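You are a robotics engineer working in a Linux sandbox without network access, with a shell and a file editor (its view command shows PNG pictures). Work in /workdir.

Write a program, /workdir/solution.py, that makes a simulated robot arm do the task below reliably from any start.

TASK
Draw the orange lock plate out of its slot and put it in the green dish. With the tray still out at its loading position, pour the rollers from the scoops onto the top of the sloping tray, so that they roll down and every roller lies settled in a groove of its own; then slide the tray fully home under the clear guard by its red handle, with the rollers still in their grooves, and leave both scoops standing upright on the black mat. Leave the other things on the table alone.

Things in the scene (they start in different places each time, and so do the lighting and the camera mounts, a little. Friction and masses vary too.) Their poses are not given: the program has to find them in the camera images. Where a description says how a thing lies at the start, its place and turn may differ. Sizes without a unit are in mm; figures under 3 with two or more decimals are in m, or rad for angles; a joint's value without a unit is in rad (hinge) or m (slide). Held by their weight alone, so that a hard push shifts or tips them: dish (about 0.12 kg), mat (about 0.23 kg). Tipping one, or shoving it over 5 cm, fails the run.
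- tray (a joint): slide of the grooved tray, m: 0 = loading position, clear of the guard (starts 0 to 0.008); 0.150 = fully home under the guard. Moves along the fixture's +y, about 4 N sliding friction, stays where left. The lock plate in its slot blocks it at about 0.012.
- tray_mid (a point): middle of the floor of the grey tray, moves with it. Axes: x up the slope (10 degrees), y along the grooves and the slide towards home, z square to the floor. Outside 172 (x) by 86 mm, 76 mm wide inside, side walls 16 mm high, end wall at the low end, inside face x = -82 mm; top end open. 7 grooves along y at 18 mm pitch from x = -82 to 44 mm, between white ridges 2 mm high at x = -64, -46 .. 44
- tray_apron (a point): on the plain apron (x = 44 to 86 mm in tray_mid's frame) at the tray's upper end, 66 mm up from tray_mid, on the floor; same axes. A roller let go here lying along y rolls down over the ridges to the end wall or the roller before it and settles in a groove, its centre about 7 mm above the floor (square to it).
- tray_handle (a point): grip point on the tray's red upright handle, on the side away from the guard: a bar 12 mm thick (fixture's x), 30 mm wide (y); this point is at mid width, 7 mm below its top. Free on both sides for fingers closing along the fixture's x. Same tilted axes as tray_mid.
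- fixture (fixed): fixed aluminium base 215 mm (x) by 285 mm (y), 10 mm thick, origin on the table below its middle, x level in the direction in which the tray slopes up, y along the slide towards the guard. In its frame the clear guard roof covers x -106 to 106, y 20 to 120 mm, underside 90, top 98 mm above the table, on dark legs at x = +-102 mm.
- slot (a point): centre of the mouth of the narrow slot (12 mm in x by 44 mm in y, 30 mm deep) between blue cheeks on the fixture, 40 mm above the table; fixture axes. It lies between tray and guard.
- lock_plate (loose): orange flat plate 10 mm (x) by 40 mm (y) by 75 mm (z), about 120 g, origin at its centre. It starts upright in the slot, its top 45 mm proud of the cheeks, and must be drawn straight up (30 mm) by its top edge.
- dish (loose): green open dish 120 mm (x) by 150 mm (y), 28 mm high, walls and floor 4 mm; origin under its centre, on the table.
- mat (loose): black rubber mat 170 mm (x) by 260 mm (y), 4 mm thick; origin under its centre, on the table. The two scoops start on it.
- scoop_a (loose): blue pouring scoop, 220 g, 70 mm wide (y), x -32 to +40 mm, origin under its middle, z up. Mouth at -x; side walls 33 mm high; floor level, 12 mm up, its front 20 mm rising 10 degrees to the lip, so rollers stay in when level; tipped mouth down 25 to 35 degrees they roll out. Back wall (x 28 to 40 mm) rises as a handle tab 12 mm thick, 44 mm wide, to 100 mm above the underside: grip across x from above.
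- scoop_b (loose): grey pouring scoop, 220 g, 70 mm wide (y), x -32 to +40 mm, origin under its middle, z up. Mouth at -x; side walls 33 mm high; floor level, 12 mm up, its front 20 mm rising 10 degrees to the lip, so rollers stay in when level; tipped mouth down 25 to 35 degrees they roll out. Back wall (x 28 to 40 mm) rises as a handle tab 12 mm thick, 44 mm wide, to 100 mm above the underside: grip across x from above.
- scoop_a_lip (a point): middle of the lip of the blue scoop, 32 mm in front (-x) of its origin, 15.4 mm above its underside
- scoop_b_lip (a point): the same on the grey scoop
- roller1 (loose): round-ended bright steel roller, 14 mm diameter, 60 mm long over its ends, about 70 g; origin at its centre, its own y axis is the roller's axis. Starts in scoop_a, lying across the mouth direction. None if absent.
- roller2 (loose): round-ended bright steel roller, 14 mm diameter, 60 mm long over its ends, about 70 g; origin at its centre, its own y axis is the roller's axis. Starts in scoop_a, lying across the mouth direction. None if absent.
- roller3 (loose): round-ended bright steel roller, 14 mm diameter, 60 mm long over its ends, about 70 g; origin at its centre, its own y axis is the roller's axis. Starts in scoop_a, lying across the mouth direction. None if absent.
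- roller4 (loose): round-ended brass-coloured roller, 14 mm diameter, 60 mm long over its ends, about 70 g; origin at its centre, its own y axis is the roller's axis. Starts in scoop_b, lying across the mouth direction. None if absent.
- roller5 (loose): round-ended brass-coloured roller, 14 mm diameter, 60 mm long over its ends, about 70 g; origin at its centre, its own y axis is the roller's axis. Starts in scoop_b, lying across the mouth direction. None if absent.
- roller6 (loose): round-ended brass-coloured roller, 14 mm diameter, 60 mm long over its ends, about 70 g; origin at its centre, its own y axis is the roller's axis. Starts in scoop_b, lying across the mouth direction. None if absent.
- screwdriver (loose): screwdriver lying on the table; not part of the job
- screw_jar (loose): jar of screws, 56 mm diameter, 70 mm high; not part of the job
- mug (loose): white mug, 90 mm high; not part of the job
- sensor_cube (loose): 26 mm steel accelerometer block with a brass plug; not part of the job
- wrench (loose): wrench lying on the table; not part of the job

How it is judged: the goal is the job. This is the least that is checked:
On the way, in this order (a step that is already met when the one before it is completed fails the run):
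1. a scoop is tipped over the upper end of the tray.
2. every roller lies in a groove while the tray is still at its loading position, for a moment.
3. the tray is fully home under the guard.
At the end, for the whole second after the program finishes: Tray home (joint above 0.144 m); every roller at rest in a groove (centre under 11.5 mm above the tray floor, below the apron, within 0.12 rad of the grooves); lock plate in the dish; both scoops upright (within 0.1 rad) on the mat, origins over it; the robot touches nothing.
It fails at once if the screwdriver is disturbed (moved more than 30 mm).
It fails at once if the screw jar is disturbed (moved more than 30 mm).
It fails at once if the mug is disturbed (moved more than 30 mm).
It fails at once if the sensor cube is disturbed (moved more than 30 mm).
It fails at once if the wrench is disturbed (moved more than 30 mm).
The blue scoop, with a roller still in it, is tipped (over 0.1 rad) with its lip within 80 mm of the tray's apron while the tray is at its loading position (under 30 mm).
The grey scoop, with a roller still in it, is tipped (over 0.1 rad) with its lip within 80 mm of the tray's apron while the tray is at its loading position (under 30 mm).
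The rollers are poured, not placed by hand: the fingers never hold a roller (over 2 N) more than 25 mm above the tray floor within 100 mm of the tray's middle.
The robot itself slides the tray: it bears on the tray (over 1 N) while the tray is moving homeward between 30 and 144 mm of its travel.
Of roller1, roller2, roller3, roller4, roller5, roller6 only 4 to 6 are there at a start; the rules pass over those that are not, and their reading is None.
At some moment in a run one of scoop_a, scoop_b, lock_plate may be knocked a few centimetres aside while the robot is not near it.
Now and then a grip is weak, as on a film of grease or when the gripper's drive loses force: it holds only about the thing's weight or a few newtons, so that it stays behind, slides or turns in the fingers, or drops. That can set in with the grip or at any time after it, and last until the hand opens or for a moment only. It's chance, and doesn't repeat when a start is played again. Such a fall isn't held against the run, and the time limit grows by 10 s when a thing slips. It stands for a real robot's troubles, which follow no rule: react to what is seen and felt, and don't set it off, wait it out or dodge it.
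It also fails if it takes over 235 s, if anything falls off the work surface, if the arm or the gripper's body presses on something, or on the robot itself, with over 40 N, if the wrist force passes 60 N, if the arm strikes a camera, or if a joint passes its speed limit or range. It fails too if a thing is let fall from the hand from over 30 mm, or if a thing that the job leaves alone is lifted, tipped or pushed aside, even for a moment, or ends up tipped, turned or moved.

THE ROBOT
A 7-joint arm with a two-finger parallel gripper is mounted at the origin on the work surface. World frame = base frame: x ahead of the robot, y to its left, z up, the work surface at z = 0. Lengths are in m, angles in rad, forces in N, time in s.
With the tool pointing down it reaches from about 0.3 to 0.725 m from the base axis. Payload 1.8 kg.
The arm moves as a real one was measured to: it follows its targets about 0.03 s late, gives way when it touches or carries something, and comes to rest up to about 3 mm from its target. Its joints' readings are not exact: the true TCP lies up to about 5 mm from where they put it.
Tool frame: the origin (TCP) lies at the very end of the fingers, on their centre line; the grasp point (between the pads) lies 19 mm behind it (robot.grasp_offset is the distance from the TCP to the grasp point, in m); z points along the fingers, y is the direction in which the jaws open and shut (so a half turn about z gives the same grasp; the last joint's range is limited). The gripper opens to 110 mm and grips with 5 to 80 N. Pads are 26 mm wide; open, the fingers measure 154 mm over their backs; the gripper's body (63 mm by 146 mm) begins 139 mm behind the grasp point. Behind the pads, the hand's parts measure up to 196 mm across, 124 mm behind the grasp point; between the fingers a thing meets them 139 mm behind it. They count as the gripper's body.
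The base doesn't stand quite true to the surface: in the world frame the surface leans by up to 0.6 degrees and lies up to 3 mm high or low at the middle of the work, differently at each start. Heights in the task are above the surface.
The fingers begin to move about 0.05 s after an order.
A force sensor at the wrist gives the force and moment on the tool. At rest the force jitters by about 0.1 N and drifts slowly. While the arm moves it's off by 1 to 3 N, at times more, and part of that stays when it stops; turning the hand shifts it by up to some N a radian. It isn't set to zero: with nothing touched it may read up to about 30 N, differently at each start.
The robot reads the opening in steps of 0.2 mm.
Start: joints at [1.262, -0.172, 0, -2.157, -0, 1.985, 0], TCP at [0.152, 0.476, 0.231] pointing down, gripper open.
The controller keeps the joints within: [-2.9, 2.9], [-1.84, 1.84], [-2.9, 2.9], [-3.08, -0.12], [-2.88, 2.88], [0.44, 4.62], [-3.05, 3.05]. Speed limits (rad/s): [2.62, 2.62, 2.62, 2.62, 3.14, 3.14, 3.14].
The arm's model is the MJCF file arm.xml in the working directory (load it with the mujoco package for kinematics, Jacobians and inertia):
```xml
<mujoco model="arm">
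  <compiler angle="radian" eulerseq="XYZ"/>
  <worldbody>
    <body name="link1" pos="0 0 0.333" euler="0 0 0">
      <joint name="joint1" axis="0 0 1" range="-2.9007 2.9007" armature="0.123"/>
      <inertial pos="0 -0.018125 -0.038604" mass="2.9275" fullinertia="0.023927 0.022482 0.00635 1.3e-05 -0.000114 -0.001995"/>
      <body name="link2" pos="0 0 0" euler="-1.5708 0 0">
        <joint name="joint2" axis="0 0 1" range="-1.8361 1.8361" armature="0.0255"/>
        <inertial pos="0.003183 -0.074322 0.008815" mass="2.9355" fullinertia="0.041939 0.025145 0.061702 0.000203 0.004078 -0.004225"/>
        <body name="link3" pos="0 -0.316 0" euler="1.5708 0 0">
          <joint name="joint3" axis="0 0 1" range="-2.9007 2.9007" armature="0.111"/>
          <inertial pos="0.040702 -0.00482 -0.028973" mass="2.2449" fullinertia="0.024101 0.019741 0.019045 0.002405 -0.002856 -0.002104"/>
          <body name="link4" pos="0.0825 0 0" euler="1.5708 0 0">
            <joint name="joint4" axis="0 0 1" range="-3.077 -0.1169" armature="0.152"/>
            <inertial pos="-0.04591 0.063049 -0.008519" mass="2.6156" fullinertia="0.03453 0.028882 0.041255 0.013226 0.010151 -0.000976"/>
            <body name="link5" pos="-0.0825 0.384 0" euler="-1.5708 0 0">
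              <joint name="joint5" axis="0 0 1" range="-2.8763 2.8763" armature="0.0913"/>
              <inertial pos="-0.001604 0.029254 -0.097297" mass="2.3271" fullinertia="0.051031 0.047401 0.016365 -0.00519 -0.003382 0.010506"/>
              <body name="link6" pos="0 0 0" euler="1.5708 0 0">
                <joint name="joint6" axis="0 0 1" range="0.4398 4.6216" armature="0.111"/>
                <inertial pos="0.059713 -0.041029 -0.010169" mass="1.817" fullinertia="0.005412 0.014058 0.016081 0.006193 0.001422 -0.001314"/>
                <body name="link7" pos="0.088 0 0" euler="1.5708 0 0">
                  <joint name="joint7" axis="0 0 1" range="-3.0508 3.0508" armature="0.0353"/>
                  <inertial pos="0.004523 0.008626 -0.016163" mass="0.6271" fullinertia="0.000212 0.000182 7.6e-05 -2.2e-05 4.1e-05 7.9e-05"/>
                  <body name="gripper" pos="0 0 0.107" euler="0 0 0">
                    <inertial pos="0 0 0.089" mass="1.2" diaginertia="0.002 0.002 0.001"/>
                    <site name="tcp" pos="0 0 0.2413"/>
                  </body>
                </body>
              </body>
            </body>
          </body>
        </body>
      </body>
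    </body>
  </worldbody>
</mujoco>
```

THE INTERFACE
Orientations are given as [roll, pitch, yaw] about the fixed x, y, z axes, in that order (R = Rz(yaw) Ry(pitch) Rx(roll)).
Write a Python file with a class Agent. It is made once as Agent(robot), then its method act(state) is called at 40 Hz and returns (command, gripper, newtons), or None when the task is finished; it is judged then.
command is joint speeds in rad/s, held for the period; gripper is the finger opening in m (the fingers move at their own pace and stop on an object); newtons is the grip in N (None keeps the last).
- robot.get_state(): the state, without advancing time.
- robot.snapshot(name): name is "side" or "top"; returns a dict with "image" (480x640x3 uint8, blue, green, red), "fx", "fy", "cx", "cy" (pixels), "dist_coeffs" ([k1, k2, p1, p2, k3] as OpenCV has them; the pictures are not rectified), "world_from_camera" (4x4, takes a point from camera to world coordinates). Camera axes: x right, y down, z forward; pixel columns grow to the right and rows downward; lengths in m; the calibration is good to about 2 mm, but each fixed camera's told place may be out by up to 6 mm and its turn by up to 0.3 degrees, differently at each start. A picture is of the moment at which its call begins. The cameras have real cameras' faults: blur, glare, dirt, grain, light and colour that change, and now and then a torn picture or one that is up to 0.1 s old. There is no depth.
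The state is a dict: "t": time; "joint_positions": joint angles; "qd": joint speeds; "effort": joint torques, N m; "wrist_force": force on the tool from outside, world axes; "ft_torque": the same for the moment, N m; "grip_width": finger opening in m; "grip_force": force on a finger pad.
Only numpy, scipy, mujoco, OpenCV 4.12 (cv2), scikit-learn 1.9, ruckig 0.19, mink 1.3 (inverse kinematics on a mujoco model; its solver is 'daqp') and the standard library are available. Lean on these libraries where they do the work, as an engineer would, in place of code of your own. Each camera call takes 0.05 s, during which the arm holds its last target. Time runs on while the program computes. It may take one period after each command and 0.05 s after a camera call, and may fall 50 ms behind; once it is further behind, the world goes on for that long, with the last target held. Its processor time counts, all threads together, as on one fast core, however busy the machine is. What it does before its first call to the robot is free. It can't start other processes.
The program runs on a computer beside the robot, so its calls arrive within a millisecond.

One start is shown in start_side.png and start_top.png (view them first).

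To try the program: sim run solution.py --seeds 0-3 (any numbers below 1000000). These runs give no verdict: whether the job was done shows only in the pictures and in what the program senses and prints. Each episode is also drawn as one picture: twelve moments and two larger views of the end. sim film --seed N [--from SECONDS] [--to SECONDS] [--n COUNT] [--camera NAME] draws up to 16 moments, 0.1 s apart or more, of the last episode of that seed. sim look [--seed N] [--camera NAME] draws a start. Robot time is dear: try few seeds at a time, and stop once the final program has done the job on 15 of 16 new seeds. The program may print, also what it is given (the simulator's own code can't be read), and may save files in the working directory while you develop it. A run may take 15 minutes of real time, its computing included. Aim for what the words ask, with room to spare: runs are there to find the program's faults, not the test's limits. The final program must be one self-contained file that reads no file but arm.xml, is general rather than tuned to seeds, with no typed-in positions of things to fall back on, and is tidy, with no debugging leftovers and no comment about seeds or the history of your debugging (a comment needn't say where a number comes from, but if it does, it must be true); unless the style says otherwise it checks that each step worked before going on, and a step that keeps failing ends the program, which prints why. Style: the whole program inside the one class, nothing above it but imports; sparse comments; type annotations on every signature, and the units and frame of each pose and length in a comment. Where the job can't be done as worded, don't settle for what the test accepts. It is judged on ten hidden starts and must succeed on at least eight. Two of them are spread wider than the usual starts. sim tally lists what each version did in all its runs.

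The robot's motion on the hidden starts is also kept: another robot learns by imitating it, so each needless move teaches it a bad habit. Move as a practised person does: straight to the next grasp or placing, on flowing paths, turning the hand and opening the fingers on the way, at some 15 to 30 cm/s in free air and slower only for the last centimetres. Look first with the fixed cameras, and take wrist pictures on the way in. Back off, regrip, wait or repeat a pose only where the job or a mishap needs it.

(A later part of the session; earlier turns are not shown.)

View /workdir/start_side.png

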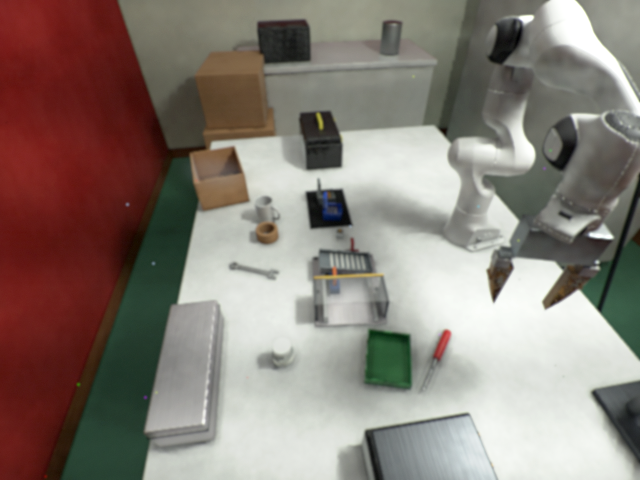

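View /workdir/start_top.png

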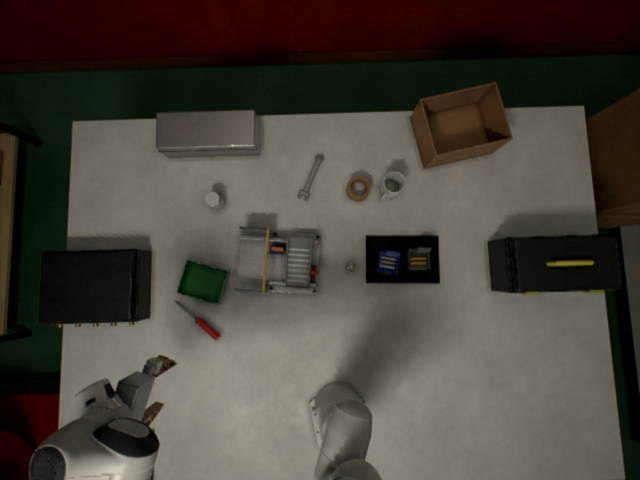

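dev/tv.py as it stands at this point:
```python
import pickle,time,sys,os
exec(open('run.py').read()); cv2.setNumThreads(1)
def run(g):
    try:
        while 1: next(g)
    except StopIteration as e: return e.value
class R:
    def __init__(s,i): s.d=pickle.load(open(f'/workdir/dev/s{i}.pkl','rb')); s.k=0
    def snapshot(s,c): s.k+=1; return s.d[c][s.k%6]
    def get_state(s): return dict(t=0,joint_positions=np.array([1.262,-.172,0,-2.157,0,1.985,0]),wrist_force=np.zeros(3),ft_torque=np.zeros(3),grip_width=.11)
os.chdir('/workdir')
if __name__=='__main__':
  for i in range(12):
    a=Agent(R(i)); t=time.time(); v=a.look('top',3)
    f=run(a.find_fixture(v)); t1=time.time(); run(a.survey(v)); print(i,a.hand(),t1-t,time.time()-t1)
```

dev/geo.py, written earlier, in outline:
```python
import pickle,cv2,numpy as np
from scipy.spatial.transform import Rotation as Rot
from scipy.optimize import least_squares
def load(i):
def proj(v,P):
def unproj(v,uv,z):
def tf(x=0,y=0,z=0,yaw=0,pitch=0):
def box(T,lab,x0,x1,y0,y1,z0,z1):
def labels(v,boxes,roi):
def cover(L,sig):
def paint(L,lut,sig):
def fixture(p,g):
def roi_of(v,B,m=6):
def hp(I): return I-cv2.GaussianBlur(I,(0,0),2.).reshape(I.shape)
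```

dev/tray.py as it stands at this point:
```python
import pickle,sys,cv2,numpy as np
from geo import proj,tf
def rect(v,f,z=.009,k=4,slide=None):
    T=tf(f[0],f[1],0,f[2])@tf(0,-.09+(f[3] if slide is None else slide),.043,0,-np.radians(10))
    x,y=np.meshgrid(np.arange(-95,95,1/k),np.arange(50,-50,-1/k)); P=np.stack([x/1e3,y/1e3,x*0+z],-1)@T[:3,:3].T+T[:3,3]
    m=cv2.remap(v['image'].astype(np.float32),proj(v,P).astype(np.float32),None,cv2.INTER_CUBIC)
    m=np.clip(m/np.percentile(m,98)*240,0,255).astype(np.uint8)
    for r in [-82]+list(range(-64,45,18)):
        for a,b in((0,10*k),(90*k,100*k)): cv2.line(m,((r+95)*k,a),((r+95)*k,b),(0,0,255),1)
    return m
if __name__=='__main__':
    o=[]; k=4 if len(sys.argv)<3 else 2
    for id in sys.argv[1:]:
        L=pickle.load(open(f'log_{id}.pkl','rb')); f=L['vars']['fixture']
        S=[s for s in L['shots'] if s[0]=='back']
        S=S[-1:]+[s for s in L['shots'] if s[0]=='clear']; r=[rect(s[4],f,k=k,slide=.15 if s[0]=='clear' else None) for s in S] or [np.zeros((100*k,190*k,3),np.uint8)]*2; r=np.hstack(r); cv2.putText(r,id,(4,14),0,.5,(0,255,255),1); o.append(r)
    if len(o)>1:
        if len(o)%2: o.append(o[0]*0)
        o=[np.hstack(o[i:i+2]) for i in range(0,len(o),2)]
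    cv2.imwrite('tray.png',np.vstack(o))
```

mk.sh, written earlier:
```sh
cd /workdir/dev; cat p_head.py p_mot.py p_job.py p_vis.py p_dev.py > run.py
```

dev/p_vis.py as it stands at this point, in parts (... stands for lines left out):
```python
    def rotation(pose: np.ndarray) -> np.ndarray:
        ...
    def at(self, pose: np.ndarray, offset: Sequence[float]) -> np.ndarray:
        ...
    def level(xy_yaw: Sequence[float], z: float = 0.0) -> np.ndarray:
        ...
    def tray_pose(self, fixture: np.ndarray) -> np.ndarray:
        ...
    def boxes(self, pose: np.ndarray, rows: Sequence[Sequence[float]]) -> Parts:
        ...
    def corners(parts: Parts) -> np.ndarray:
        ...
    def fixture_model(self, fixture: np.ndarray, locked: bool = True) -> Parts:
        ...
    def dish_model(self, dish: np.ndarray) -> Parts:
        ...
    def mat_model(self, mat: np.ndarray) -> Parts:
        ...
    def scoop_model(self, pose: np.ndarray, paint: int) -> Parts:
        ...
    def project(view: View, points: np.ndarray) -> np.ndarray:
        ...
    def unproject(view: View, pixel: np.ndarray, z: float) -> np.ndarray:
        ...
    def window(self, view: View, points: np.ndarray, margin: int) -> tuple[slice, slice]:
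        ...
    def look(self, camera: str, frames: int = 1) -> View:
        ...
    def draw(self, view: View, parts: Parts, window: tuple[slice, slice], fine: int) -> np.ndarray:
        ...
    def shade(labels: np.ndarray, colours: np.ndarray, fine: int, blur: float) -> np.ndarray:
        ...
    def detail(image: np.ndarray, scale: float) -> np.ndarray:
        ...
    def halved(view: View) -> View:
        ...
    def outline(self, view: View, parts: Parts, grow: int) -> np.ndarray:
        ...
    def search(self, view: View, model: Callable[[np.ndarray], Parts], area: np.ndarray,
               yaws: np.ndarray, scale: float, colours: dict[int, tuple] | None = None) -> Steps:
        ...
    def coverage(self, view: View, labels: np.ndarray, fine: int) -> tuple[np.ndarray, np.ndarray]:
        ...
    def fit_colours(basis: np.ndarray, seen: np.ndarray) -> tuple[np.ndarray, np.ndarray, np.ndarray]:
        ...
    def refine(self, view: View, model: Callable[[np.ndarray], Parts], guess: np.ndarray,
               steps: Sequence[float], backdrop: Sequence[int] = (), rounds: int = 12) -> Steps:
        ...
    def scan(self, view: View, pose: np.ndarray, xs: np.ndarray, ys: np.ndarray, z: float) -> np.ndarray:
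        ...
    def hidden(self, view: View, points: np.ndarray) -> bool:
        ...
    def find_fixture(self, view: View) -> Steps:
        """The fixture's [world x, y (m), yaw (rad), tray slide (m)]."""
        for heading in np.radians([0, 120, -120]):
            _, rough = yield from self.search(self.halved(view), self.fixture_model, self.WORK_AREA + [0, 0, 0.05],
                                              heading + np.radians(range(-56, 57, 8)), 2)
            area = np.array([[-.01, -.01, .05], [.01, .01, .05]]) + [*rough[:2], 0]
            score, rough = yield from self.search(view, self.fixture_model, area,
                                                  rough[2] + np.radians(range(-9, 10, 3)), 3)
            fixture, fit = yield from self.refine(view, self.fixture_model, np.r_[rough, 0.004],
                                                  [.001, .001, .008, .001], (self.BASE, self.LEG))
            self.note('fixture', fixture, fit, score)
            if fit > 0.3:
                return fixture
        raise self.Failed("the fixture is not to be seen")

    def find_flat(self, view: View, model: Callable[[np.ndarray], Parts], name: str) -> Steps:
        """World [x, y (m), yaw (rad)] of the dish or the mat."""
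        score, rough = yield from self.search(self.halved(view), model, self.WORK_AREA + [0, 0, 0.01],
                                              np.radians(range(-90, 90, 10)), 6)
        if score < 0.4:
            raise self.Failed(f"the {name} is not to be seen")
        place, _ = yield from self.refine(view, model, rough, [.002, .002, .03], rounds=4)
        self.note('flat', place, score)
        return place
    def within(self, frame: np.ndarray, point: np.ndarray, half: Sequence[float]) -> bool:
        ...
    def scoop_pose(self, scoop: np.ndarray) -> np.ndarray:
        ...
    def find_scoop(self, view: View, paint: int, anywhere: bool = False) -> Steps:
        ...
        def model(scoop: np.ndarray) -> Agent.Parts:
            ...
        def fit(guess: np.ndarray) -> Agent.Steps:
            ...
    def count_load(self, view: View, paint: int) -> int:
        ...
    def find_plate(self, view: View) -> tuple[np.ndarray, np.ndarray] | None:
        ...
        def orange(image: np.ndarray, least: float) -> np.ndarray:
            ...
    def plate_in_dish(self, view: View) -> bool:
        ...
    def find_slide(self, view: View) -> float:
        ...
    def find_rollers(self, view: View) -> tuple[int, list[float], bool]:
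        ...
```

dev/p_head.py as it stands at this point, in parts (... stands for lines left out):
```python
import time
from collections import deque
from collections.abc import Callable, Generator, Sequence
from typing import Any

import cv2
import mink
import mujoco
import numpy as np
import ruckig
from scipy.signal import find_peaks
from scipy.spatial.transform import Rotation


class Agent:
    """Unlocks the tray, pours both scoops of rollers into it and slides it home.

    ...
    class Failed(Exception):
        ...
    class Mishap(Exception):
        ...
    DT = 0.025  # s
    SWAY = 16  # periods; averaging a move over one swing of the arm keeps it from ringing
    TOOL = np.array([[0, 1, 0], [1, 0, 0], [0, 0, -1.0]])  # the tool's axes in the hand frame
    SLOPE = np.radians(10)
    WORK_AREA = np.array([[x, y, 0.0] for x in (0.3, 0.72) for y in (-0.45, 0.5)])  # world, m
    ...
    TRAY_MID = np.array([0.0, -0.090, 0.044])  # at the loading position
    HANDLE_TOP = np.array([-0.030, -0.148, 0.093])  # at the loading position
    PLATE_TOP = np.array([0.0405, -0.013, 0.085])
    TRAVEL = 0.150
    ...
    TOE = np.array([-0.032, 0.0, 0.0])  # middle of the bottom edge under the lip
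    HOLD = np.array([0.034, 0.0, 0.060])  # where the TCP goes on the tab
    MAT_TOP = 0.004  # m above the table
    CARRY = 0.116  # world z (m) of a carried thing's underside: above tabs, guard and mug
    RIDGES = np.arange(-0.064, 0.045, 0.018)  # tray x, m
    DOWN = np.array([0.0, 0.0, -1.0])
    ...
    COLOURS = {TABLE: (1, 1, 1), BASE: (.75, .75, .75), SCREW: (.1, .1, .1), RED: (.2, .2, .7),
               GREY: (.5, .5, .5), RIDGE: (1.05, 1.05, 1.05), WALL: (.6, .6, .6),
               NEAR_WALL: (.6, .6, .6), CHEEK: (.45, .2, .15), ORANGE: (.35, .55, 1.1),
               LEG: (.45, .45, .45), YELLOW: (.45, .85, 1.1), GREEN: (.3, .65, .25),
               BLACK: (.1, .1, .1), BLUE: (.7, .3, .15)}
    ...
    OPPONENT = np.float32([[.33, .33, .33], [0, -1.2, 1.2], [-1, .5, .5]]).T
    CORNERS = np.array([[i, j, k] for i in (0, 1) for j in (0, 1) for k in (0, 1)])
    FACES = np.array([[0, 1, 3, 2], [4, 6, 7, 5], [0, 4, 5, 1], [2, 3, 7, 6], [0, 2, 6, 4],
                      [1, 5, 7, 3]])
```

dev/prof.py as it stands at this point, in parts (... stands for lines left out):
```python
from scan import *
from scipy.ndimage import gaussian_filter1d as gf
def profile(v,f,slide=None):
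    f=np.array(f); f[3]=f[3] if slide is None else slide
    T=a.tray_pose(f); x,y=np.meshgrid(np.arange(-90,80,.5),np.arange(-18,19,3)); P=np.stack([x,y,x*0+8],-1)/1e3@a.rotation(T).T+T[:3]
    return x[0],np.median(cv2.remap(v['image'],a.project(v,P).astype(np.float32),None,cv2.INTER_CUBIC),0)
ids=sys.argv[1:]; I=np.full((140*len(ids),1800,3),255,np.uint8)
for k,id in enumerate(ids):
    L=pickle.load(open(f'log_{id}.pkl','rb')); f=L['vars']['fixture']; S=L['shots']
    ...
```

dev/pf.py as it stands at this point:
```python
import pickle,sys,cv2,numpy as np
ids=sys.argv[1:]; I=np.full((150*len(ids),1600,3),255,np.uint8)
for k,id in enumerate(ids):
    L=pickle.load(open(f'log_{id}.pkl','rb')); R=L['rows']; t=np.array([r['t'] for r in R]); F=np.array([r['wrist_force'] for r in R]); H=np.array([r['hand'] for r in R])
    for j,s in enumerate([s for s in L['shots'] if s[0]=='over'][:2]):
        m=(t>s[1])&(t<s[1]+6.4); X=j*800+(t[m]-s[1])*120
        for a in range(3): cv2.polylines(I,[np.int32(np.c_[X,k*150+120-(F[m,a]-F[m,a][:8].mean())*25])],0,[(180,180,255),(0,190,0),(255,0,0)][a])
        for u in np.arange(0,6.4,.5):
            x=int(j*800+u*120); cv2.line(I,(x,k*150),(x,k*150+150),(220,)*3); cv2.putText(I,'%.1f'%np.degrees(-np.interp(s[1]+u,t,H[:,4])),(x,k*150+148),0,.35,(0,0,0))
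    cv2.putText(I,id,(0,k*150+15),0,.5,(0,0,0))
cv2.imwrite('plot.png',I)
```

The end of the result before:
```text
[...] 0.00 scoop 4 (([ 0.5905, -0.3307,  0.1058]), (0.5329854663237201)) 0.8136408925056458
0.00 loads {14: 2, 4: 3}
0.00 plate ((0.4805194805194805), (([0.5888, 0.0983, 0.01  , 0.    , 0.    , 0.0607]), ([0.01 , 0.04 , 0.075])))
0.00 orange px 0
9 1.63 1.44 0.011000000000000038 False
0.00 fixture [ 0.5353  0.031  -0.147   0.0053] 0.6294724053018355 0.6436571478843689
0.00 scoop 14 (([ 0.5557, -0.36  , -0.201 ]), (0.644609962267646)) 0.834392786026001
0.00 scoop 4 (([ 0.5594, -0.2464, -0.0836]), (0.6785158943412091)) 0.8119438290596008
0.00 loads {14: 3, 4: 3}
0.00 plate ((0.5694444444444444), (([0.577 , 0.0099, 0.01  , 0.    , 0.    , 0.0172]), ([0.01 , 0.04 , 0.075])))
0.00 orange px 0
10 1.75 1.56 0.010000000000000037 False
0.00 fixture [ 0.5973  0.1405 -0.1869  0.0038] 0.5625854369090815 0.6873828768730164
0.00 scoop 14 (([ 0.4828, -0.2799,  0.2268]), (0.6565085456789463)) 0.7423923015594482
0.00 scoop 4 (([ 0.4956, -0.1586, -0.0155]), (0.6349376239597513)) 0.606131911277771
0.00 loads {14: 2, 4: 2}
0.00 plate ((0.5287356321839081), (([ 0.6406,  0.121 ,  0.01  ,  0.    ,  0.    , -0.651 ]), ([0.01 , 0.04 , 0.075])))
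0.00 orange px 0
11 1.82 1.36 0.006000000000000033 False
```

```bash
cd /workdir/dev; uptime; cat > tv3.py <<'E'
from tv import *
from multiprocessing import Pool
GT=np.array([7.3,4.8,6.2,1.9,6.0,1.8,9.1,3.8,7.3,6.0,4.3,.5])
def variant(a,k):
    def m(f):
        P=Base.fixture_model(a,f); base,tray=a.level(f),a.tray_pose(f)
        head,tail=P[:9],P[-3:]
        rl={0:36,1:36,2:38,3:36,4:38}[k]
        R=[(a.RIDGE,x-3.3,x+3.3,-rl,rl,.9,1) for x in range(-64,45,18)]
        if k==0: return P
        if k in(1,2): T=[(a.GREY,-86,86,-43,43,-6,0)]+R+[(a.GREY,-86,86,s*40.5-2.5,s*40.5+2.5,0,0.1) for s in(-1,1)]+[(a.WALL,-86,86,s*40.5-2.5,s*40.5+2.5,15.9,16) for s in(-1,1)]+[(a.WALL,-86,-82,-38,38,15.9,16)]
        if k in(3,4): T=[(a.GREY,-86,86,-43,43,-6,0)]+R+[(a.GREY,-86,86,s*40.5-2.5,s*40.5+2.5,0,16) for s in(-1,1)]+[(a.WALL,-86,86,s*40.5-2.5,s*40.5+2.5,15.9,16) for s in(-1,1)]+[(a.WALL,-86,-82,-38,38,15.9,16)]
        return head+a.boxes(tray,T)+tail
    return m
def one(i):
    a=Agent(R(i)); a.note=lambda *x:0; v=Base.look(a,'top',3); f=run(a.find_fixture(v)); o=[]
    for k in range(5):
        o.append([run(a.refine(v,variant(a,k),np.r_[f[:3],s],[.001,.001,.008,.001],(a.BASE,a.LEG),20))[0][3]*1e3-GT[i] for s in(0.001,.007)])
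    return np.ravel(o)
with Pool(4) as p: E=np.array(p.map(one,range(12)))
print(E.round(1)); print(E.mean(0).round(1)); print(E.std(0).round(2))
E
time OMP_NUM_THREADS=1 python tv3.py
```

```text
 07:15:34 up 57 min,  0 users,  load average: 0.63, 0.44, 1.03
[[-1.2 -0.4 -1.8 -0.3 -2.4 -0.3 -1.2 -0.5 -1.7 -0.4]
 [-1.8 -1.  -0.7 -0.8 -0.2 -0.  -1.4 -1.1 -1.4 -1.1]
 [-2.   0.7  0.8  0.8 -3.5  1.  -3.   0.8 -3.   1.3]
 [ 0.5  0.5  0.8  1.   1.1  1.2  0.6  0.5  0.9  1. ]
 [ 0.9  1.   1.   1.   0.9  0.9  1.1  1.   0.9  0.9]
 [-0.5  0.1  1.4  1.4  1.8  1.8 -0.7  0.4 -0.6  1.7]
 [-0.2 -0.1 -0.2 -0.2 -0.1 -0.  -0.2 -0.2  0.  -0. ]
 [ 0.   0.3  0.6  0.7  1.   1.   0.4  0.7  1.1  1.1]
 [ 4.3  4.3  1.1  1.1  0.8  0.9  4.6  4.4  1.3  1.3]
 [-4.   2.  -4.7  2.5 -4.5  2.6 -3.4  2.2 -3.5  2.6]
 [ 1.1  1.1  1.1  1.1  1.7  1.8  0.9  1.1  1.3  1.8]
 [ 3.3  3.3  3.2  3.2  2.6  6.   3.5  5.1  2.6  6.1]]
[ 0.   1.   0.2  1.  -0.1  1.4  0.1  1.2 -0.2  1.4]
[2.17 1.47 1.89 1.06 2.15 1.59 2.24 1.79 1.8  1.73]

real	0m13.422s
user	0m22.400s
sys	0m19.583s
```

```bash
cd /workdir/dev; cat > tv4.py <<'E'
from tv import *
GT=np.array([7.3,4.8,6.2,1.9,6.0,1.8,9.1,3.8,7.3,6.0,4.3,.5])
I=np.full((4*260,1800,3),255,np.uint8)
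for i in range(12):
    a=Agent(R(i)); a.note=lambda *x:0; v=Base.look(a,'top',3); f=run(a.find_fixture(v)); f[3]=GT[i]/1e3; T=a.tray_pose(f)
    ys=np.arange(-.06,.0601,.0005); xs=np.arange(-.073,.053,.001)
    wall=np.median(a.scan(v,T,np.arange(-.08,.083,.002),ys,.016)[...,1],1)
    r=a.scan(v,T,xs,ys,.001)[...,1]; r=np.log(r+.05); amp=r@np.cos(2*np.pi*(xs+.064)/.018)
    X=(i%3)*600+(ys+.06)*4900; y0=(i//3)*260
    for q in(-43,-38,38,43): cv2.line(I,(int((i%3)*600+(q+60)*4.9),y0),(int((i%3)*600+(q+60)*4.9),y0+250),(200,)*3)
    for c,p in(((0,0,255),wall),((255,0,0),amp)): cv2.polylines(I,[np.int32(np.c_[X,y0+240-(p-p.min())/np.ptp(p)*220])],0,c)
    cv2.putText(I,str(i),((i%3)*600,y0+20),0,.6,(0,0,0))
cv2.imwrite('dev/plot.png',I)
E
OMP_NUM_THREADS=1 python tv4.py
```

View /workdir/dev/plot.png

```text
/workdir/dev/tv4.py:8: RuntimeWarning: invalid value encountered in log
  r=a.scan(v,T,xs,ys,.001)[...,1]; r=np.log(r+.05); amp=r@np.cos(2*np.pi*(xs+.064)/.018)
/workdir/dev/tv4.py:11: RuntimeWarning: invalid value encountered in cast
  for c,p in(((0,0,255),wall),((255,0,0),amp)): cv2.polylines(I,[np.int32(np.c_[X,y0+240-(p-p.min())/np.ptp(p)*220])],0,c)
```

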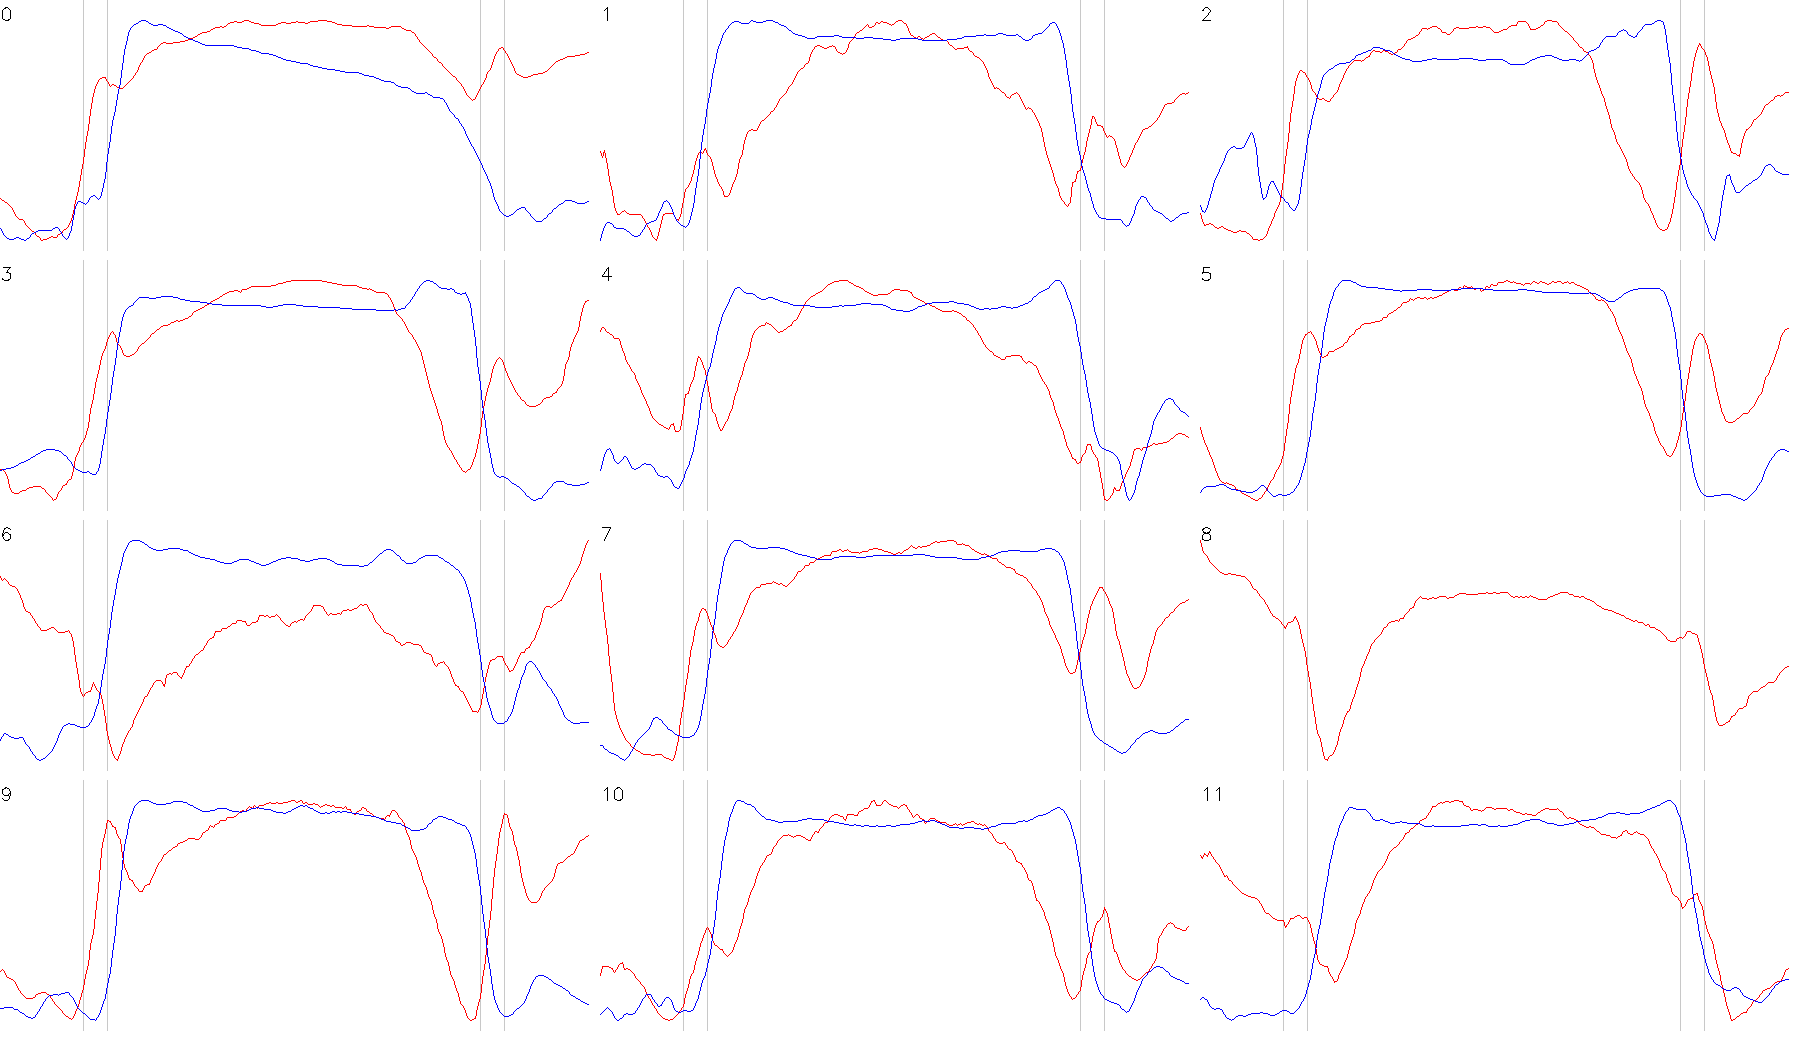

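```bash
cd /workdir/dev; python - <<'E'
s=open('p_vis.py').read()
s=s.replace("""            if fit > 0.3:
                return fixture
        raise self.Failed("the fixture is not to be seen")
""","""            if fit > 0.3:
                fixture[3] += self.off_centre(view, self.tray_pose(fixture))
                return fixture
        raise self.Failed("the fixture is not to be seen")

    def off_centre(self, view: View, tray: np.ndarray) -> float:
        \"\"\"Tray y (m) of the middle of the ridges, from where their contrast ends; shadows do not shift that.\"\"\"
        xs, ys = np.arange(-0.0725, 0.053, 0.001), np.arange(-200, 201) * 0.00025
        brightness = np.log(np.maximum(self.scan(view, tray, xs, ys, 0.008).mean(-1), 0) + 0.05)
        contrast = brightness @ np.cos(2 * np.pi * (xs - self.RIDGES[0]) / 0.018)
        slope = gaussian_filter1d(contrast, 6, order=1)
        return float(ys[np.argmax(slope[:100])] + ys[300 + np.argmin(slope[300:])]) / 2
""")
open('p_vis.py','w').write(s)
s=open('p_head.py').read().replace("from scipy.signal","from scipy.ndimage import gaussian_filter1d\nfrom scipy.signal");open('p_head.py','w').write(s)
E
sh mk.sh; cat > tv3.py <<'E'
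from tv import *
GT=np.array([7.3,4.8,6.2,1.9,6.0,1.8,9.1,3.8,7.3,6.0,4.3,.5]); o=[]
for i in range(12):
    a=Agent(R(i)); a.note=lambda *x:0; t=time.time(); v=Base.look(a,'top',3); f=run(a.find_fixture(v)); o.append([f[3]*1e3-GT[i],time.time()-t])
print(np.array(o).T.round(2))
E
OMP_NUM_THREADS=1 python tv3.py; cd ..;  time sim run dev/run.py --seeds 8-11 | grep -v -e flat -e printed -e drawn -e ' grip '
```

```text
[[ 0.95 -0.4  -0.21  0.58 -0.35  1.19  0.56  0.79  1.36  1.62  1.9   2.59]
 [ 0.66  0.55  0.6   0.55  0.42  0.55  0.47  0.49  0.75  0.92  0.88  0.66]]
seed 8: ran (49.99 s, 0.69 s of it while the program computed)
  peaks (forces smoothed over 0.04 s; joint_speed as a share of its limit): {'wrist_N': 11.86, 'joint_speed': 0.44}
    id 4668896
    0.00 fixture [0.4855 0.1777 0.112  0.0102] 0.530386795761203 0.5608552098274231
    1.61 scoop 14 (([ 0.4372, -0.4315,  0.091 ]), (0.5663751693844976)) 0.536811888217926
    1.96 scoop 4 (([ 0.4732, -0.313 , -0.2655]), (0.5259300618711202)) 0.5626609325408936
    1.96 loads {14: 3, 4: 2}
    3.78 bias [-0.0024 -0.0003  0.    ]
    6.73 dish True [ 0.0006 -0.0003  0.0003 -0.0003 -0.0008 -0.0001]
    6.73 refit 14 (([ 0.4372, -0.4311,  0.0894]), (0.5729022770261263))
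    6.73 refit 4 (([ 0.4731, -0.313 , -0.2648]), (0.5183534243770457))
    15.63 apron True [0.0002 0.0001 0.0019]
    19.28 refit 14 (([ 0.4372, -0.4311,  0.0899]), (0.5655001970337774))
    22.51 mat True [ 0.0008  0.0006  0.0003  0.0008 -0.001   0.0013]
    27.28 WEAK 26.82872772216797 0.010614
    29.61 apron True [ 0.0013 -0.0001  0.0048]
    36.73 mat True [ 0.0014  0.0003  0.0054 -0.0001 -0.0018  0.0015]
    36.86 peaks [-76.  -62.5 -48.  -33.5 -19.   -7.    9.   27.   44.5] 0.5639554 0.12506069
    36.86 rollers 5 5 [(-0.076), (-0.062499999999999986), (-0.04799999999999997)] False False
    40.71   sp [-55.1  10.8  -0.5   3.8]
    40.78   sp [-54.5  10.2  -0.1   2.7]
    40.86   sp [-53.8   9.   -0.3   3.3]
    40.93   sp [-52.7   7.6  -0.2   1.7]
    41.01   sp [-51.5   6.2   0.1   1.2]
    41.08   sp [-50.2   5.4   0.    0.9]
    41.16   sp [-49.5   4.9  -0.4   0.8]
    41.23   sp [-48.6   4.7  -0.9   0.7]
    41.31   sp [-47.4   4.5  -0.5   0. ]
    41.38   sp [-46.1   4.3  -1.6   1.2]
    41.46   sp [-45.9   3.9  -2.8   2.4]
    41.53   sp [-45.7   3.8  -3.7   2.7]
    41.61   sp [-45.3   4.1  -4.1   2.9]
    41.63 spread True -0.045117277415900256
    44.26 peaks [-75.5 -58.  -39.5 -22.   -2.5  10.   27.   44.5] 0.531569 0.15003395
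    44.26 rollers 5 5 [] False False
    46.73 home True 0.14365637308542975 0.14125581209535754
    46.91 orange px 57
    48.36 refit 14 (([ 0.4306, -0.4283, -0.0482]), (0.541239145737684))
    48.36 refit 4 (([ 0.4674, -0.3093, -0.0582]), (0.49763965694646417))
    Done.
seed 9: ran (63.98 s, 3.48 s of it while the program computed)
  peaks (forces smoothed over 0.04 s; joint_speed as a share of its limit): {'wrist_N': 12.31, 'joint_speed': 0.44}
    id 4493541
    0.00 fixture [0.5433 0.1105 0.1064 0.008 ] 0.5240432972240074 0.636752188205719
    1.38 scoop 14 (([ 0.5902, -0.2257, -0.1351]), (0.5796216275826582)) 0.7883973717689514
    1.61 scoop 4 (([ 0.5907, -0.3307,  0.1046]), (0.519867160407913)) 0.8206671476364136
    1.61 loads {14: 2, 4: 3}
    4.58 bias [-0.0093 -0.001   0.    ]
    7.73 dish True [ 0.0008 -0.0007 -0.0012 -0.0018 -0.0012  0.0002]
    7.73 refit 14 (([ 0.5901, -0.2259, -0.1314]), (0.4947968556186454))
    7.73 refit 4 (([ 0.5905, -0.3307,  0.1002]), (0.49014682612546334))
    15.66 apron True [ 0.0003 -0.0002  0.0008]
    19.37 refit 4 (([ 0.5905, -0.3313,  0.1035]), (0.3694316452458538))
    19.59 scoop 4 (([ 0.5906, -0.3315,  0.1024]), (0.3709580861376509)) 0.7150818109512329
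    19.79 scoop 4 (([ 0.5968, -0.3428,  1.6823]), (0.20160817207423298)) 0.5767142176628113
    20.07 scoop 4 (([ 0.5981, -0.3283, -0.9366]), (0.06405827045428802)) 0.5003759264945984
    20.27 scoop 4 (([ 0.6017, -0.3336,  3.241 ]), (0.25473683016440074)) 0.6276285648345947
    21.99 mat True [ 0.001   0.0005 -0.0001  0.0006 -0.0018  0.0014]
    28.57 apron True [ 0.0003 -0.0003  0.0003]
    35.14 mat True [ 0.0006  0.0006  0.0003  0.001  -0.0009  0.0012]
    35.27 peaks [-75.  -60.5 -47.  -33.  -18.5  -8.5   8.5  26.5  44.5] 0.4145319 0.0941668
    35.27 rollers 5 5 [(-0.075), (-0.060499999999999984), (-0.04699999999999997)] False False
    38.64   sp [-55.1  11.1   0.2   2.7]
    38.72   sp [-54.5  10.2   0.1   2.3]
    38.79   sp [-53.5   8.8  -0.1   3.6]
    38.87   sp [-52.5   7.2   0.    1. ]
    38.94   sp [-51.5   5.9  -0.2   0.4]
    39.02   sp [-50.4   5.2  -0.5   1. ]
    39.09   sp [-49.6   4.8  -0.8   0.6]
    39.17   sp [-48.5   4.7  -0.4   0.6]
    39.24   sp [-47.    4.6  -0.4   0.6]
    39.32   sp [-46.8   4.2  -2.2   1.4]
    39.39   sp [-46.6   4.1  -3.7   3.4]
    39.47   sp [-46.1   4.5  -4.2   3.5]
    39.54 spread True -0.04550306671290545
    42.17 peaks [-75.  -56.  -47.  -38.5 -29.5 -20.5  -2.5   9.5  26.5  44.5  64. ] 0.43642688 0.08085096
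    42.17 rollers 7 5 [(-0.05599999999999998), (-0.04699999999999997), (-0.038499999999999965)] False False
    44.64   sp [-38.2  11.9  -0.    4.2]
    44.72   sp [-36.6  11.9   0.3   3.6]
    44.79   sp [-35.4  11.4   0.4   4.7]
    44.87   sp [-33.4  10.9   1.2   4.7]
    44.94   sp [-32.8   9.6   0.8   1.2]
    45.02   sp [-31.7   7.8   0.8   0.6]
    45.09   sp [-30.9   6.3   0.2   1.2]
    45.17   sp [-30.4   5.4   0.2   1.1]
    45.24   sp [-29.9   4.8  -0.5   0.3]
    45.32   sp [-29.    4.3  -0.9   0.1]
    45.39   sp [-28.7   4.   -2.4   1.6]
    45.47   sp [-28.3   4.1  -3.4   3.1]
    45.54   sp [-27.9   4.5  -4.    3.3]
    45.59 spread True -0.027631782347401424
    48.19 peaks [-74.5 -57.5 -46.5 -38.5 -30.5 -20.   -3.    9.5  26.5  44.5] 0.41620123 0.111534536
    48.19 rollers 7 5 [(-0.05749999999999998), (-0.04649999999999997), (-0.038499999999999965)] False False
    50.67   sp [-38.2  11.9   0.2   4. ]
    50.74   sp [-36.9  11.8   0.1   3.8]
    50.82   sp [-35.8  11.4   0.5   4.9]
    50.89   sp [-33.9  11.    0.7   4.6]
    50.97   sp [-32.8  10.1   0.8   1. ]
    51.04   sp [-31.9   8.2   1.2   0.7]
    51.12   sp [-31.1   6.5   0.9   0.9]
    51.19   sp [-30.5   5.5   0.1   0.9]
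    51.27   sp [-30.    4.9  -0.3   0. ]
    51.34   sp [-29.3   4.4  -0.6  -0. ]
    51.42   sp [-28.5   4.   -2.8   3.2]
    51.49   sp [-28.5   3.9  -3.3   2.9]
    51.57   sp [-28.3   4.2  -3.8   2.8]
    51.64   sp [-27.6   4.8  -4.5   3.9]
    51.67 spread True -0.02757713651930567
    54.27 peaks [-74.5 -57.5 -39.  -20.5  -3.   10.   26.5  44.5  60.5] 0.40205997 0.09145176
    54.27 rollers 5 5 [] False False
    56.74 home True 0.14408044757493996 0.1422498715668306
    56.92 orange px 239
    58.37 refit 14 (([ 0.5795, -0.2045, -0.0307]), (0.34234402064648006))
    58.37 scoop 14 (([ 0.5795, -0.2045, -0.0382]), (0.34830311462514163)) 0.7792569398880005
    58.37 scoop 14 (([ 0.5839, -0.2105,  1.5543]), (0.24748414922826056)) 0.7136091589927673
    58.37 scoop 14 (([ 0.5832, -0.1939, -1.1637]), (0.054511689945738295)) 0.5579695105552673
    58.37 scoop 14 (([ 0.5889, -0.205 ,  3.1142]), (0.3057075957405757)) 0.6825399994850159
    58.37 refit 4 (([ 0.6029, -0.3238, -0.0601]), (0.27769219981090676))
    58.37 scoop 4 (([ 0.6029, -0.3237, -0.0633]), (0.27950059534427474)) 0.7120659947395325
    58.37 scoop 4 (([ 0.6096, -0.3351,  1.5671]), (0.20825144242895177)) 0.7489722967147827
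    58.37 scoop 4 (([ 0.6074, -0.3221, -1.5804]), (0.15785817709378935)) 0.5498470067977905
    58.37 scoop 4 (([ 0.613 , -0.3241,  3.0949]), (0.17326137457673285)) 0.7074368596076965
    60.41 scoop 4 (([ 0.6032, -0.3241, -0.0363]), (0.34582492595343395)) 0.7978631258010864
    60.41 scoop 4 (([ 0.5629, -0.2263, -0.0444]), (0.10071451305730017)) 0.6487383246421814
    60.41 scoop 4 (([ 0.6092, -0.3348,  1.5416]), (0.16256179584393937)) 0.8307217359542847
    60.41 scoop 4 (([ 0.5663, -0.3177,  1.4729]), (0.0414181613143374)) 0.6864473223686218
    60.41 scoop 4 (([ 0.6089, -0.3185, -1.5743]), (0.12592525989411185)) 0.5870825052261353
    60.41 scoop 4 (([ 0.573 , -0.2367, -1.6111]), (0.14968834577830914)) 0.6945196390151978
    60.41 scoop 4 (([ 0.6133, -0.3238,  3.0827]), (0.19231252575483126)) 0.7828426957130432
    60.41 scoop 4 (([ 0.5749, -0.2395,  2.9714]), (0.0970092145872209)) 0.6750603914260864
    Done.
seed 10: ran (45.63 s, 0.92 s of it while the program computed)
  peaks (forces smoothed over 0.04 s; joint_speed as a share of its limit): {'wrist_N': 11.58, 'joint_speed': 0.45}
    id 4759346
    0.00 fixture [ 0.5353  0.0311 -0.1467  0.0052] 0.6271792975866852 0.643898069858551
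    1.30 scoop 14 (([ 0.5557, -0.36  , -0.2018]), (0.6488515035573105)) 0.8350160121917725
    1.45 scoop 4 (([ 0.5595, -0.2464, -0.0844]), (0.6809133052119021)) 0.8126245737075806
    1.45 loads {14: 3, 4: 2}
    4.10 bias [-0.0019  0.0003  0.    ]
    4.15 WEAK 22.10977166891098 0.008601000000000001
    6.78 dish True [ 0.0026 -0.0001  0.0142  0.0019 -0.005   0.0002]
    6.78 refit 14 (([ 0.5555, -0.3602, -0.1969]), (0.595774143153712))
    6.78 refit 4 (([ 0.5594, -0.2467, -0.0863]), (0.6399150280507196))
    13.97 apron True [0.0005 0.     0.0029]
    17.68 refit 14 (([ 0.5556, -0.3599, -0.1985]), (0.6505887997688928))
    20.08 mat True [ 0.0014  0.0005  0.0021  0.0005 -0.0024  0.0008]
    26.23 apron True [0.0007 0.0001 0.0029]
    32.58 mat True [ 0.0013  0.0006  0.002   0.0005 -0.0021  0.0006]
    32.71 peaks [-75.5 -62.  -48.  -34.  -19.5  -3.   11.   27.   45. ] 0.52433664 0.07069097
    32.71 rollers 6 5 [(-0.0755), (-0.061999999999999986), (-0.04799999999999997)] False False
    35.91   sp [-54.9  12.6   0.1   4.5]
    35.98   sp [-54.3  12.    0.3   3.3]
    36.06   sp [-53.5  10.9   0.6   3. ]
    36.13   sp [-52.7   9.4   0.4   2.2]
    36.21   sp [-51.6   7.9   0.2   1.5]
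    36.28   sp [-50.8   6.5  -0.3   1.5]
    36.36   sp [-50.    5.7  -0.4   1.5]
    36.43   sp [-49.3   5.2  -0.9   1.8]
    36.51   sp [-48.3   4.9  -1.2   1.1]
    36.58   sp [-47.3   4.5  -1.    0.6]
    36.66   sp [-46.    4.2  -1.4   1.6]
    36.73   sp [-45.5   3.9  -2.9   3. ]
    36.81   sp [-45.3   4.   -3.6   2.7]
    36.88 spread True -0.044680744002185475
    39.51 peaks [-75.5 -58.  -39.5 -21.5  -6.    7.5  27.5  45. ] 0.69257534 0.051905137
    39.51 rollers 5 5 [] False False
    42.03 home True 0.14662438414692675 0.14378969851418616
    42.21 orange px 40
    43.66 refit 14 (([ 0.5644, -0.3563, -0.0894]), (0.5327083207373489))
    43.66 refit 4 (([ 0.5438, -0.2316, -0.1286]), (0.3010478198358598))
    43.66 scoop 4 (([ 0.5985, -0.2445, -0.101 ]), (0.42091889958565465)) 0.6205132603645325
    43.66 scoop 4 (([ 0.592 , -0.2509,  1.4855]), (0.40880093325671973)) 0.7081679105758667
    43.66 scoop 4 (([ 0.594 , -0.217 , -1.5427]), (0.24213761732843186)) 0.5043217539787292
    43.66 scoop 4 (([ 0.5957, -0.2438,  3.0107]), (0.32719813019682165)) 0.664557695388794
    Done.
seed 11: ran (48.3 s, 0.88 s of it while the program computed)
  peaks (forces smoothed over 0.04 s; joint_speed as a share of its limit): {'wrist_N': 7.66, 'joint_speed': 0.45}
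    id 4327810
    0.00 fixture [ 0.5973  0.1406 -0.1868  0.0056] 0.5684306707723732 0.690338671207428
    1.14 scoop 14 (([ 0.4827, -0.2799,  0.2266]), (0.6444472005583306)) 0.7311662435531616
    1.32 scoop 4 (([ 0.4957, -0.1588, -0.0158]), (0.643822335251927)) 0.5623782873153687
    1.32 loads {14: 2, 4: 1}
    4.14 bias [ 0.0034 -0.0006  0.    ]
    7.57 dish True [ 0.0006 -0.0004 -0.0015  0.0003 -0.0006 -0.0002]
    7.57 refit 14 (([ 0.4827, -0.2799,  0.2274]), (0.6535415528057567))
    7.57 refit 4 (([ 0.4957, -0.1587, -0.0163]), (0.6423490763815967))
    15.34 apron True [ 0.0007 -0.0001  0.0026]
    19.05 refit 14 (([ 0.4827, -0.2799,  0.2279]), (0.6501846210221343))
    21.80 mat True [ 0.0008  0.0006  0.      0.0001 -0.0019 -0.0002]
    28.30 apron True [ 0.0005 -0.0002  0.0024]
    35.02 mat True [ 0.0011  0.0003 -0.0001 -0.0004 -0.002   0.    ]
    35.15 peaks [-75.  -61.  -48.  -32.5  -9.    8.5  26.5  44.5] 0.36533427 0.062220562
    35.15 rollers 4 3 [(-0.075), (-0.060999999999999985), (-0.04799999999999997)] False False
    38.60   sp [-54.    8.5   0.8   4.6]
    38.67   sp [-53.1   8.2   0.5   2.7]
    38.75   sp [-52.6   7.5   0.7   2.3]
    38.83   sp [-51.8   6.4   0.6   1.9]
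    38.90   sp [-51.1   5.3   0.5   1. ]
    38.98   sp [-50.3   4.6   0.    0.2]
    39.05   sp [-49.4   4.2   0.1   0. ]
    39.12   sp [-48.1   4.1   0.2   0.3]
    39.20   sp [-46.6   4.2  -0.    0.6]
    39.27   sp [-45.6   4.1  -0.2   0.6]
    39.35   sp [-44.7   3.9  -0.4   0.7]
    39.42   sp [-43.5   3.9  -0.7   0.9]
    39.50   sp [-43.4   3.9  -1.7   0.7]
    39.58   sp [-43.2   3.9  -3.2   2.5]
    39.65   sp [-42.5   4.2  -3.3   2.8]
    39.67 spread True -0.04226002737082534
    42.30 peaks [-75.  -57.  -39.5 -21.5  -8.    8.5  26.   44. ] 0.34650052 0.04662435
    42.30 rollers 4 3 [] False False
    44.70 home True 0.14854798147223466 0.14704586908957545
    44.88 orange px 218
    46.33 refit 14 (([ 0.4723, -0.2822,  0.0452]), (0.6060902259032704))
    46.33 refit 4 (([ 0.497 , -0.161 ,  0.0383]), (0.5619124111682398))
    Done.
4 run

real	2m14.076s
user	0m0.049s
sys	0m0.037s
```

```bash
cd /workdir/dev; cat > looks.py <<'E'
import pickle,sys,cv2,numpy as np
from geo import proj
from tray import rect
def crop(v,c,w,h,k):
    u,r=proj(v,c).round().astype(int); m=v['image'][r-h:r+h,u-w:u+w].astype(np.float32)
    return cv2.resize(np.clip((m/np.percentile(m,98))**.7*255,0,255).astype(np.uint8),None,fx=k,fy=k,interpolation=cv2.INTER_CUBIC)
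o=[]
for id in sys.argv[1:]:
    L=pickle.load(open(f'log_{id}.pkl','rb')); V=L['vars']; f=V['fixture']; K=L['looks']; home=[i for i,k in enumerate(K) if k[0]>L.get('home',1e9)-.01]
    i=home[0] if home else len(K)-2
    r=np.hstack([rect(K[i-1][2],f,k=2)[20:180],rect(K[i][2],f,k=2,slide=.15)[20:180],crop(K[-1][2],np.r_[V['mat'][:2],.03],60,40,2),crop(K[i][2],np.r_[V['dish'][:2],.02],40,40,2)])
    cv2.putText(r,id,(4,14),0,.5,(0,255,255),1); o.append(r)
cv2.imwrite('tray.png',np.vstack(o))
E
python looks.py 4668896 4759346 4327810; python - <<'E'
import pickle,numpy as np
np.set_printoptions(precision=2,suppress=True)
for id,t0,t1 in ((4668896,27.2,28.3),(4759346,4.05,5.2)):
    for r in pickle.load(open(f'log_{id}.pkl','rb'))['rows']:
        if t0<r['t']<t1: print('%.2f w %.1f f %.1f z %.0f'%(r['t'],r['grip_width']*1e3,r['grip_force'],r['hand'][2]*1e3),r['wrist_force'][2].round(1),end=' | ')
    print('\n')
E
```

View /workdir/dev/tray.png

```text
27.21 w 9.9 f 60.0 z 116 6.4 | 27.23 w 9.9 f 60.0 z 116 6.8 | 27.26 w 9.5 f 60.2 z 116 6.7 | 27.28 w 10.6 f 26.8 z 116 7.8 | 27.31 w 11.0 f 19.4 z 116 8.4 | 27.33 w 9.5 f 60.0 z 116 7.0 | 27.36 w 9.5 f 60.0 z 116 7.3 | 27.38 w 9.5 f 60.0 z 116 6.7 | 27.41 w 9.5 f 60.0 z 115 7.1 | 27.43 w 9.5 f 60.0 z 115 6.6 | 27.46 w 9.5 f 60.0 z 115 6.7 | 27.48 w 9.5 f 60.0 z 115 6.9 | 27.51 w 9.5 f 60.0 z 115 6.4 | 27.53 w 9.5 f 60.0 z 115 6.2 | 27.56 w 9.5 f 60.0 z 115 6.6 | 27.58 w 9.5 f 60.0 z 115 6.3 | 27.61 w 9.5 f 60.0 z 115 6.9 | 27.63 w 9.5 f 60.0 z 115 7.0 | 27.66 w 9.5 f 60.0 z 116 7.1 | 27.68 w 9.5 f 60.0 z 116 7.4 | 27.71 w 9.5 f 60.0 z 116 6.9 | 27.73 w 9.5 f 60.0 z 116 6.5 | 27.76 w 9.5 f 60.0 z 116 6.8 | 27.78 w 9.5 f 60.0 z 116 6.8 | 27.81 w 9.5 f 60.0 z 116 6.6 | 27.83 w 9.5 f 60.0 z 116 6.8 | 27.86 w 9.5 f 60.0 z 116 7.2 | 27.88 w 9.5 f 60.0 z 115 7.0 | 27.91 w 9.5 f 60.0 z 115 7.0 | 27.93 w 9.5 f 60.0 z 115 7.0 | 27.96 w 9.5 f 60.0 z 115 6.6 | 27.98 w 9.5 f 60.0 z 115 7.1 | 28.01 w 9.5 f 60.0 z 115 6.2 | 28.03 w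 9.5 f 60.0 z 115 6.4 | 28.06 w 9.5 f 60.0 z 115 6.6 | 28.08 w 9.5 f 60.0 z 115 6.5 | 28.11 w 9.5 f 60.0 z 115 6.5 | 28.13 w 9.5 f 60.0 z 116 6.8 | 28.16 w 9.5 f 60.0 z 116 7.1 | 28.18 w 9.5 f 60.0 z 116 7.5 | 28.21 w 9.5 f 60.0 z 116 7.4 | 28.23 w 9.5 f 60.0 z 115 7.0 | 28.26 w 9.5 f 60.0 z 115 7.3 | 28.28 w 9.5 f 60.0 z 115 7.3 | 

4.08 w 7.9 f 40.0 z 56 12.0 | 4.10 w 7.9 f 40.0 z 55 11.9 | 4.12 w 7.9 f 40.0 z 55 11.9 | 4.15 w 8.6 f 22.1 z 55 13.5 | 4.17 w 9.5 f 9.2 z 55 13.1 | 4.20 w 9.7 f 6.2 z 55 12.4 | 4.22 w 9.7 f 5.4 z 55 12.2 | 4.25 w 9.7 f 5.1 z 56 11.9 | 4.28 w 9.7 f 5.0 z 56 11.8 | 4.30 w 9.7 f 4.9 z 57 11.7 | 4.33 w 9.7 f 4.9 z 58 11.2 | 4.35 w 9.7 f 4.9 z 59 10.6 | 4.38 w 9.7 f 4.9 z 61 10.4 | 4.40 w 9.5 f 4.9 z 64 10.9 | 4.42 w 9.5 f 4.9 z 67 10.7 | 4.45 w 7.1 f 41.1 z 71 10.4 | 4.47 w 7.0 f 40.0 z 75 10.3 | 4.50 w 7.0 f 40.0 z 79 10.6 | 4.53 w 7.0 f 40.0 z 84 11.0 | 4.55 w 7.0 f 40.0 z 89 11.1 | 4.58 w 7.0 f 40.0 z 94 11.0 | 4.60 w 7.0 f 40.0 z 99 11.1 | 4.62 w 7.0 f 40.0 z 104 11.6 | 4.65 w 7.0 f 40.0 z 110 12.1 | 4.67 w 7.0 f 40.0 z 115 11.6 | 4.70 w 7.0 f 40.0 z 120 11.8 | 4.72 w 7.0 f 40.0 z 125 12.0 | 4.75 w 7.0 f 40.0 z 130 12.5 | 4.78 w 7.0 f 40.0 z 135 12.5 | 4.80 w 7.0 f 40.0 z 139 13.1 | 4.83 w 7.0 f 40.0 z 143 13.3 | 4.85 w 7.0 f 40.0 z 146 13.5 | 4.88 w 7.0 f 40.0 z 149 13.1 | 4.90 w 7.0 f 40.0 z 152 13.1 | 4.92 w 7.0 f 40.0 z 154 13.0 | 4.95 w 7.0 f 40.0 z 156 12.6 | 4.97 w 7.0 f 40.0 z 157 12.7 | 5.00 w 7.0 f 40.0 z 158 12.8 | 5.03 w 7.0 f 40.0 z 159 12.7 | 5.05 w 7.0 f 40.0 z 160 12.1 | 5.08 w 7.0 f 40.0 z 160 12.1 | 5.10 w 7.0 f 40.0 z 161 11.9 | 5.12 w 7.0 f 40.0 z 161 11.7 | 5.15 w 7.0 f 40.0 z 161 12.3 | 5.17 w 7.0 f 40.0 z 161 12.0 |
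```

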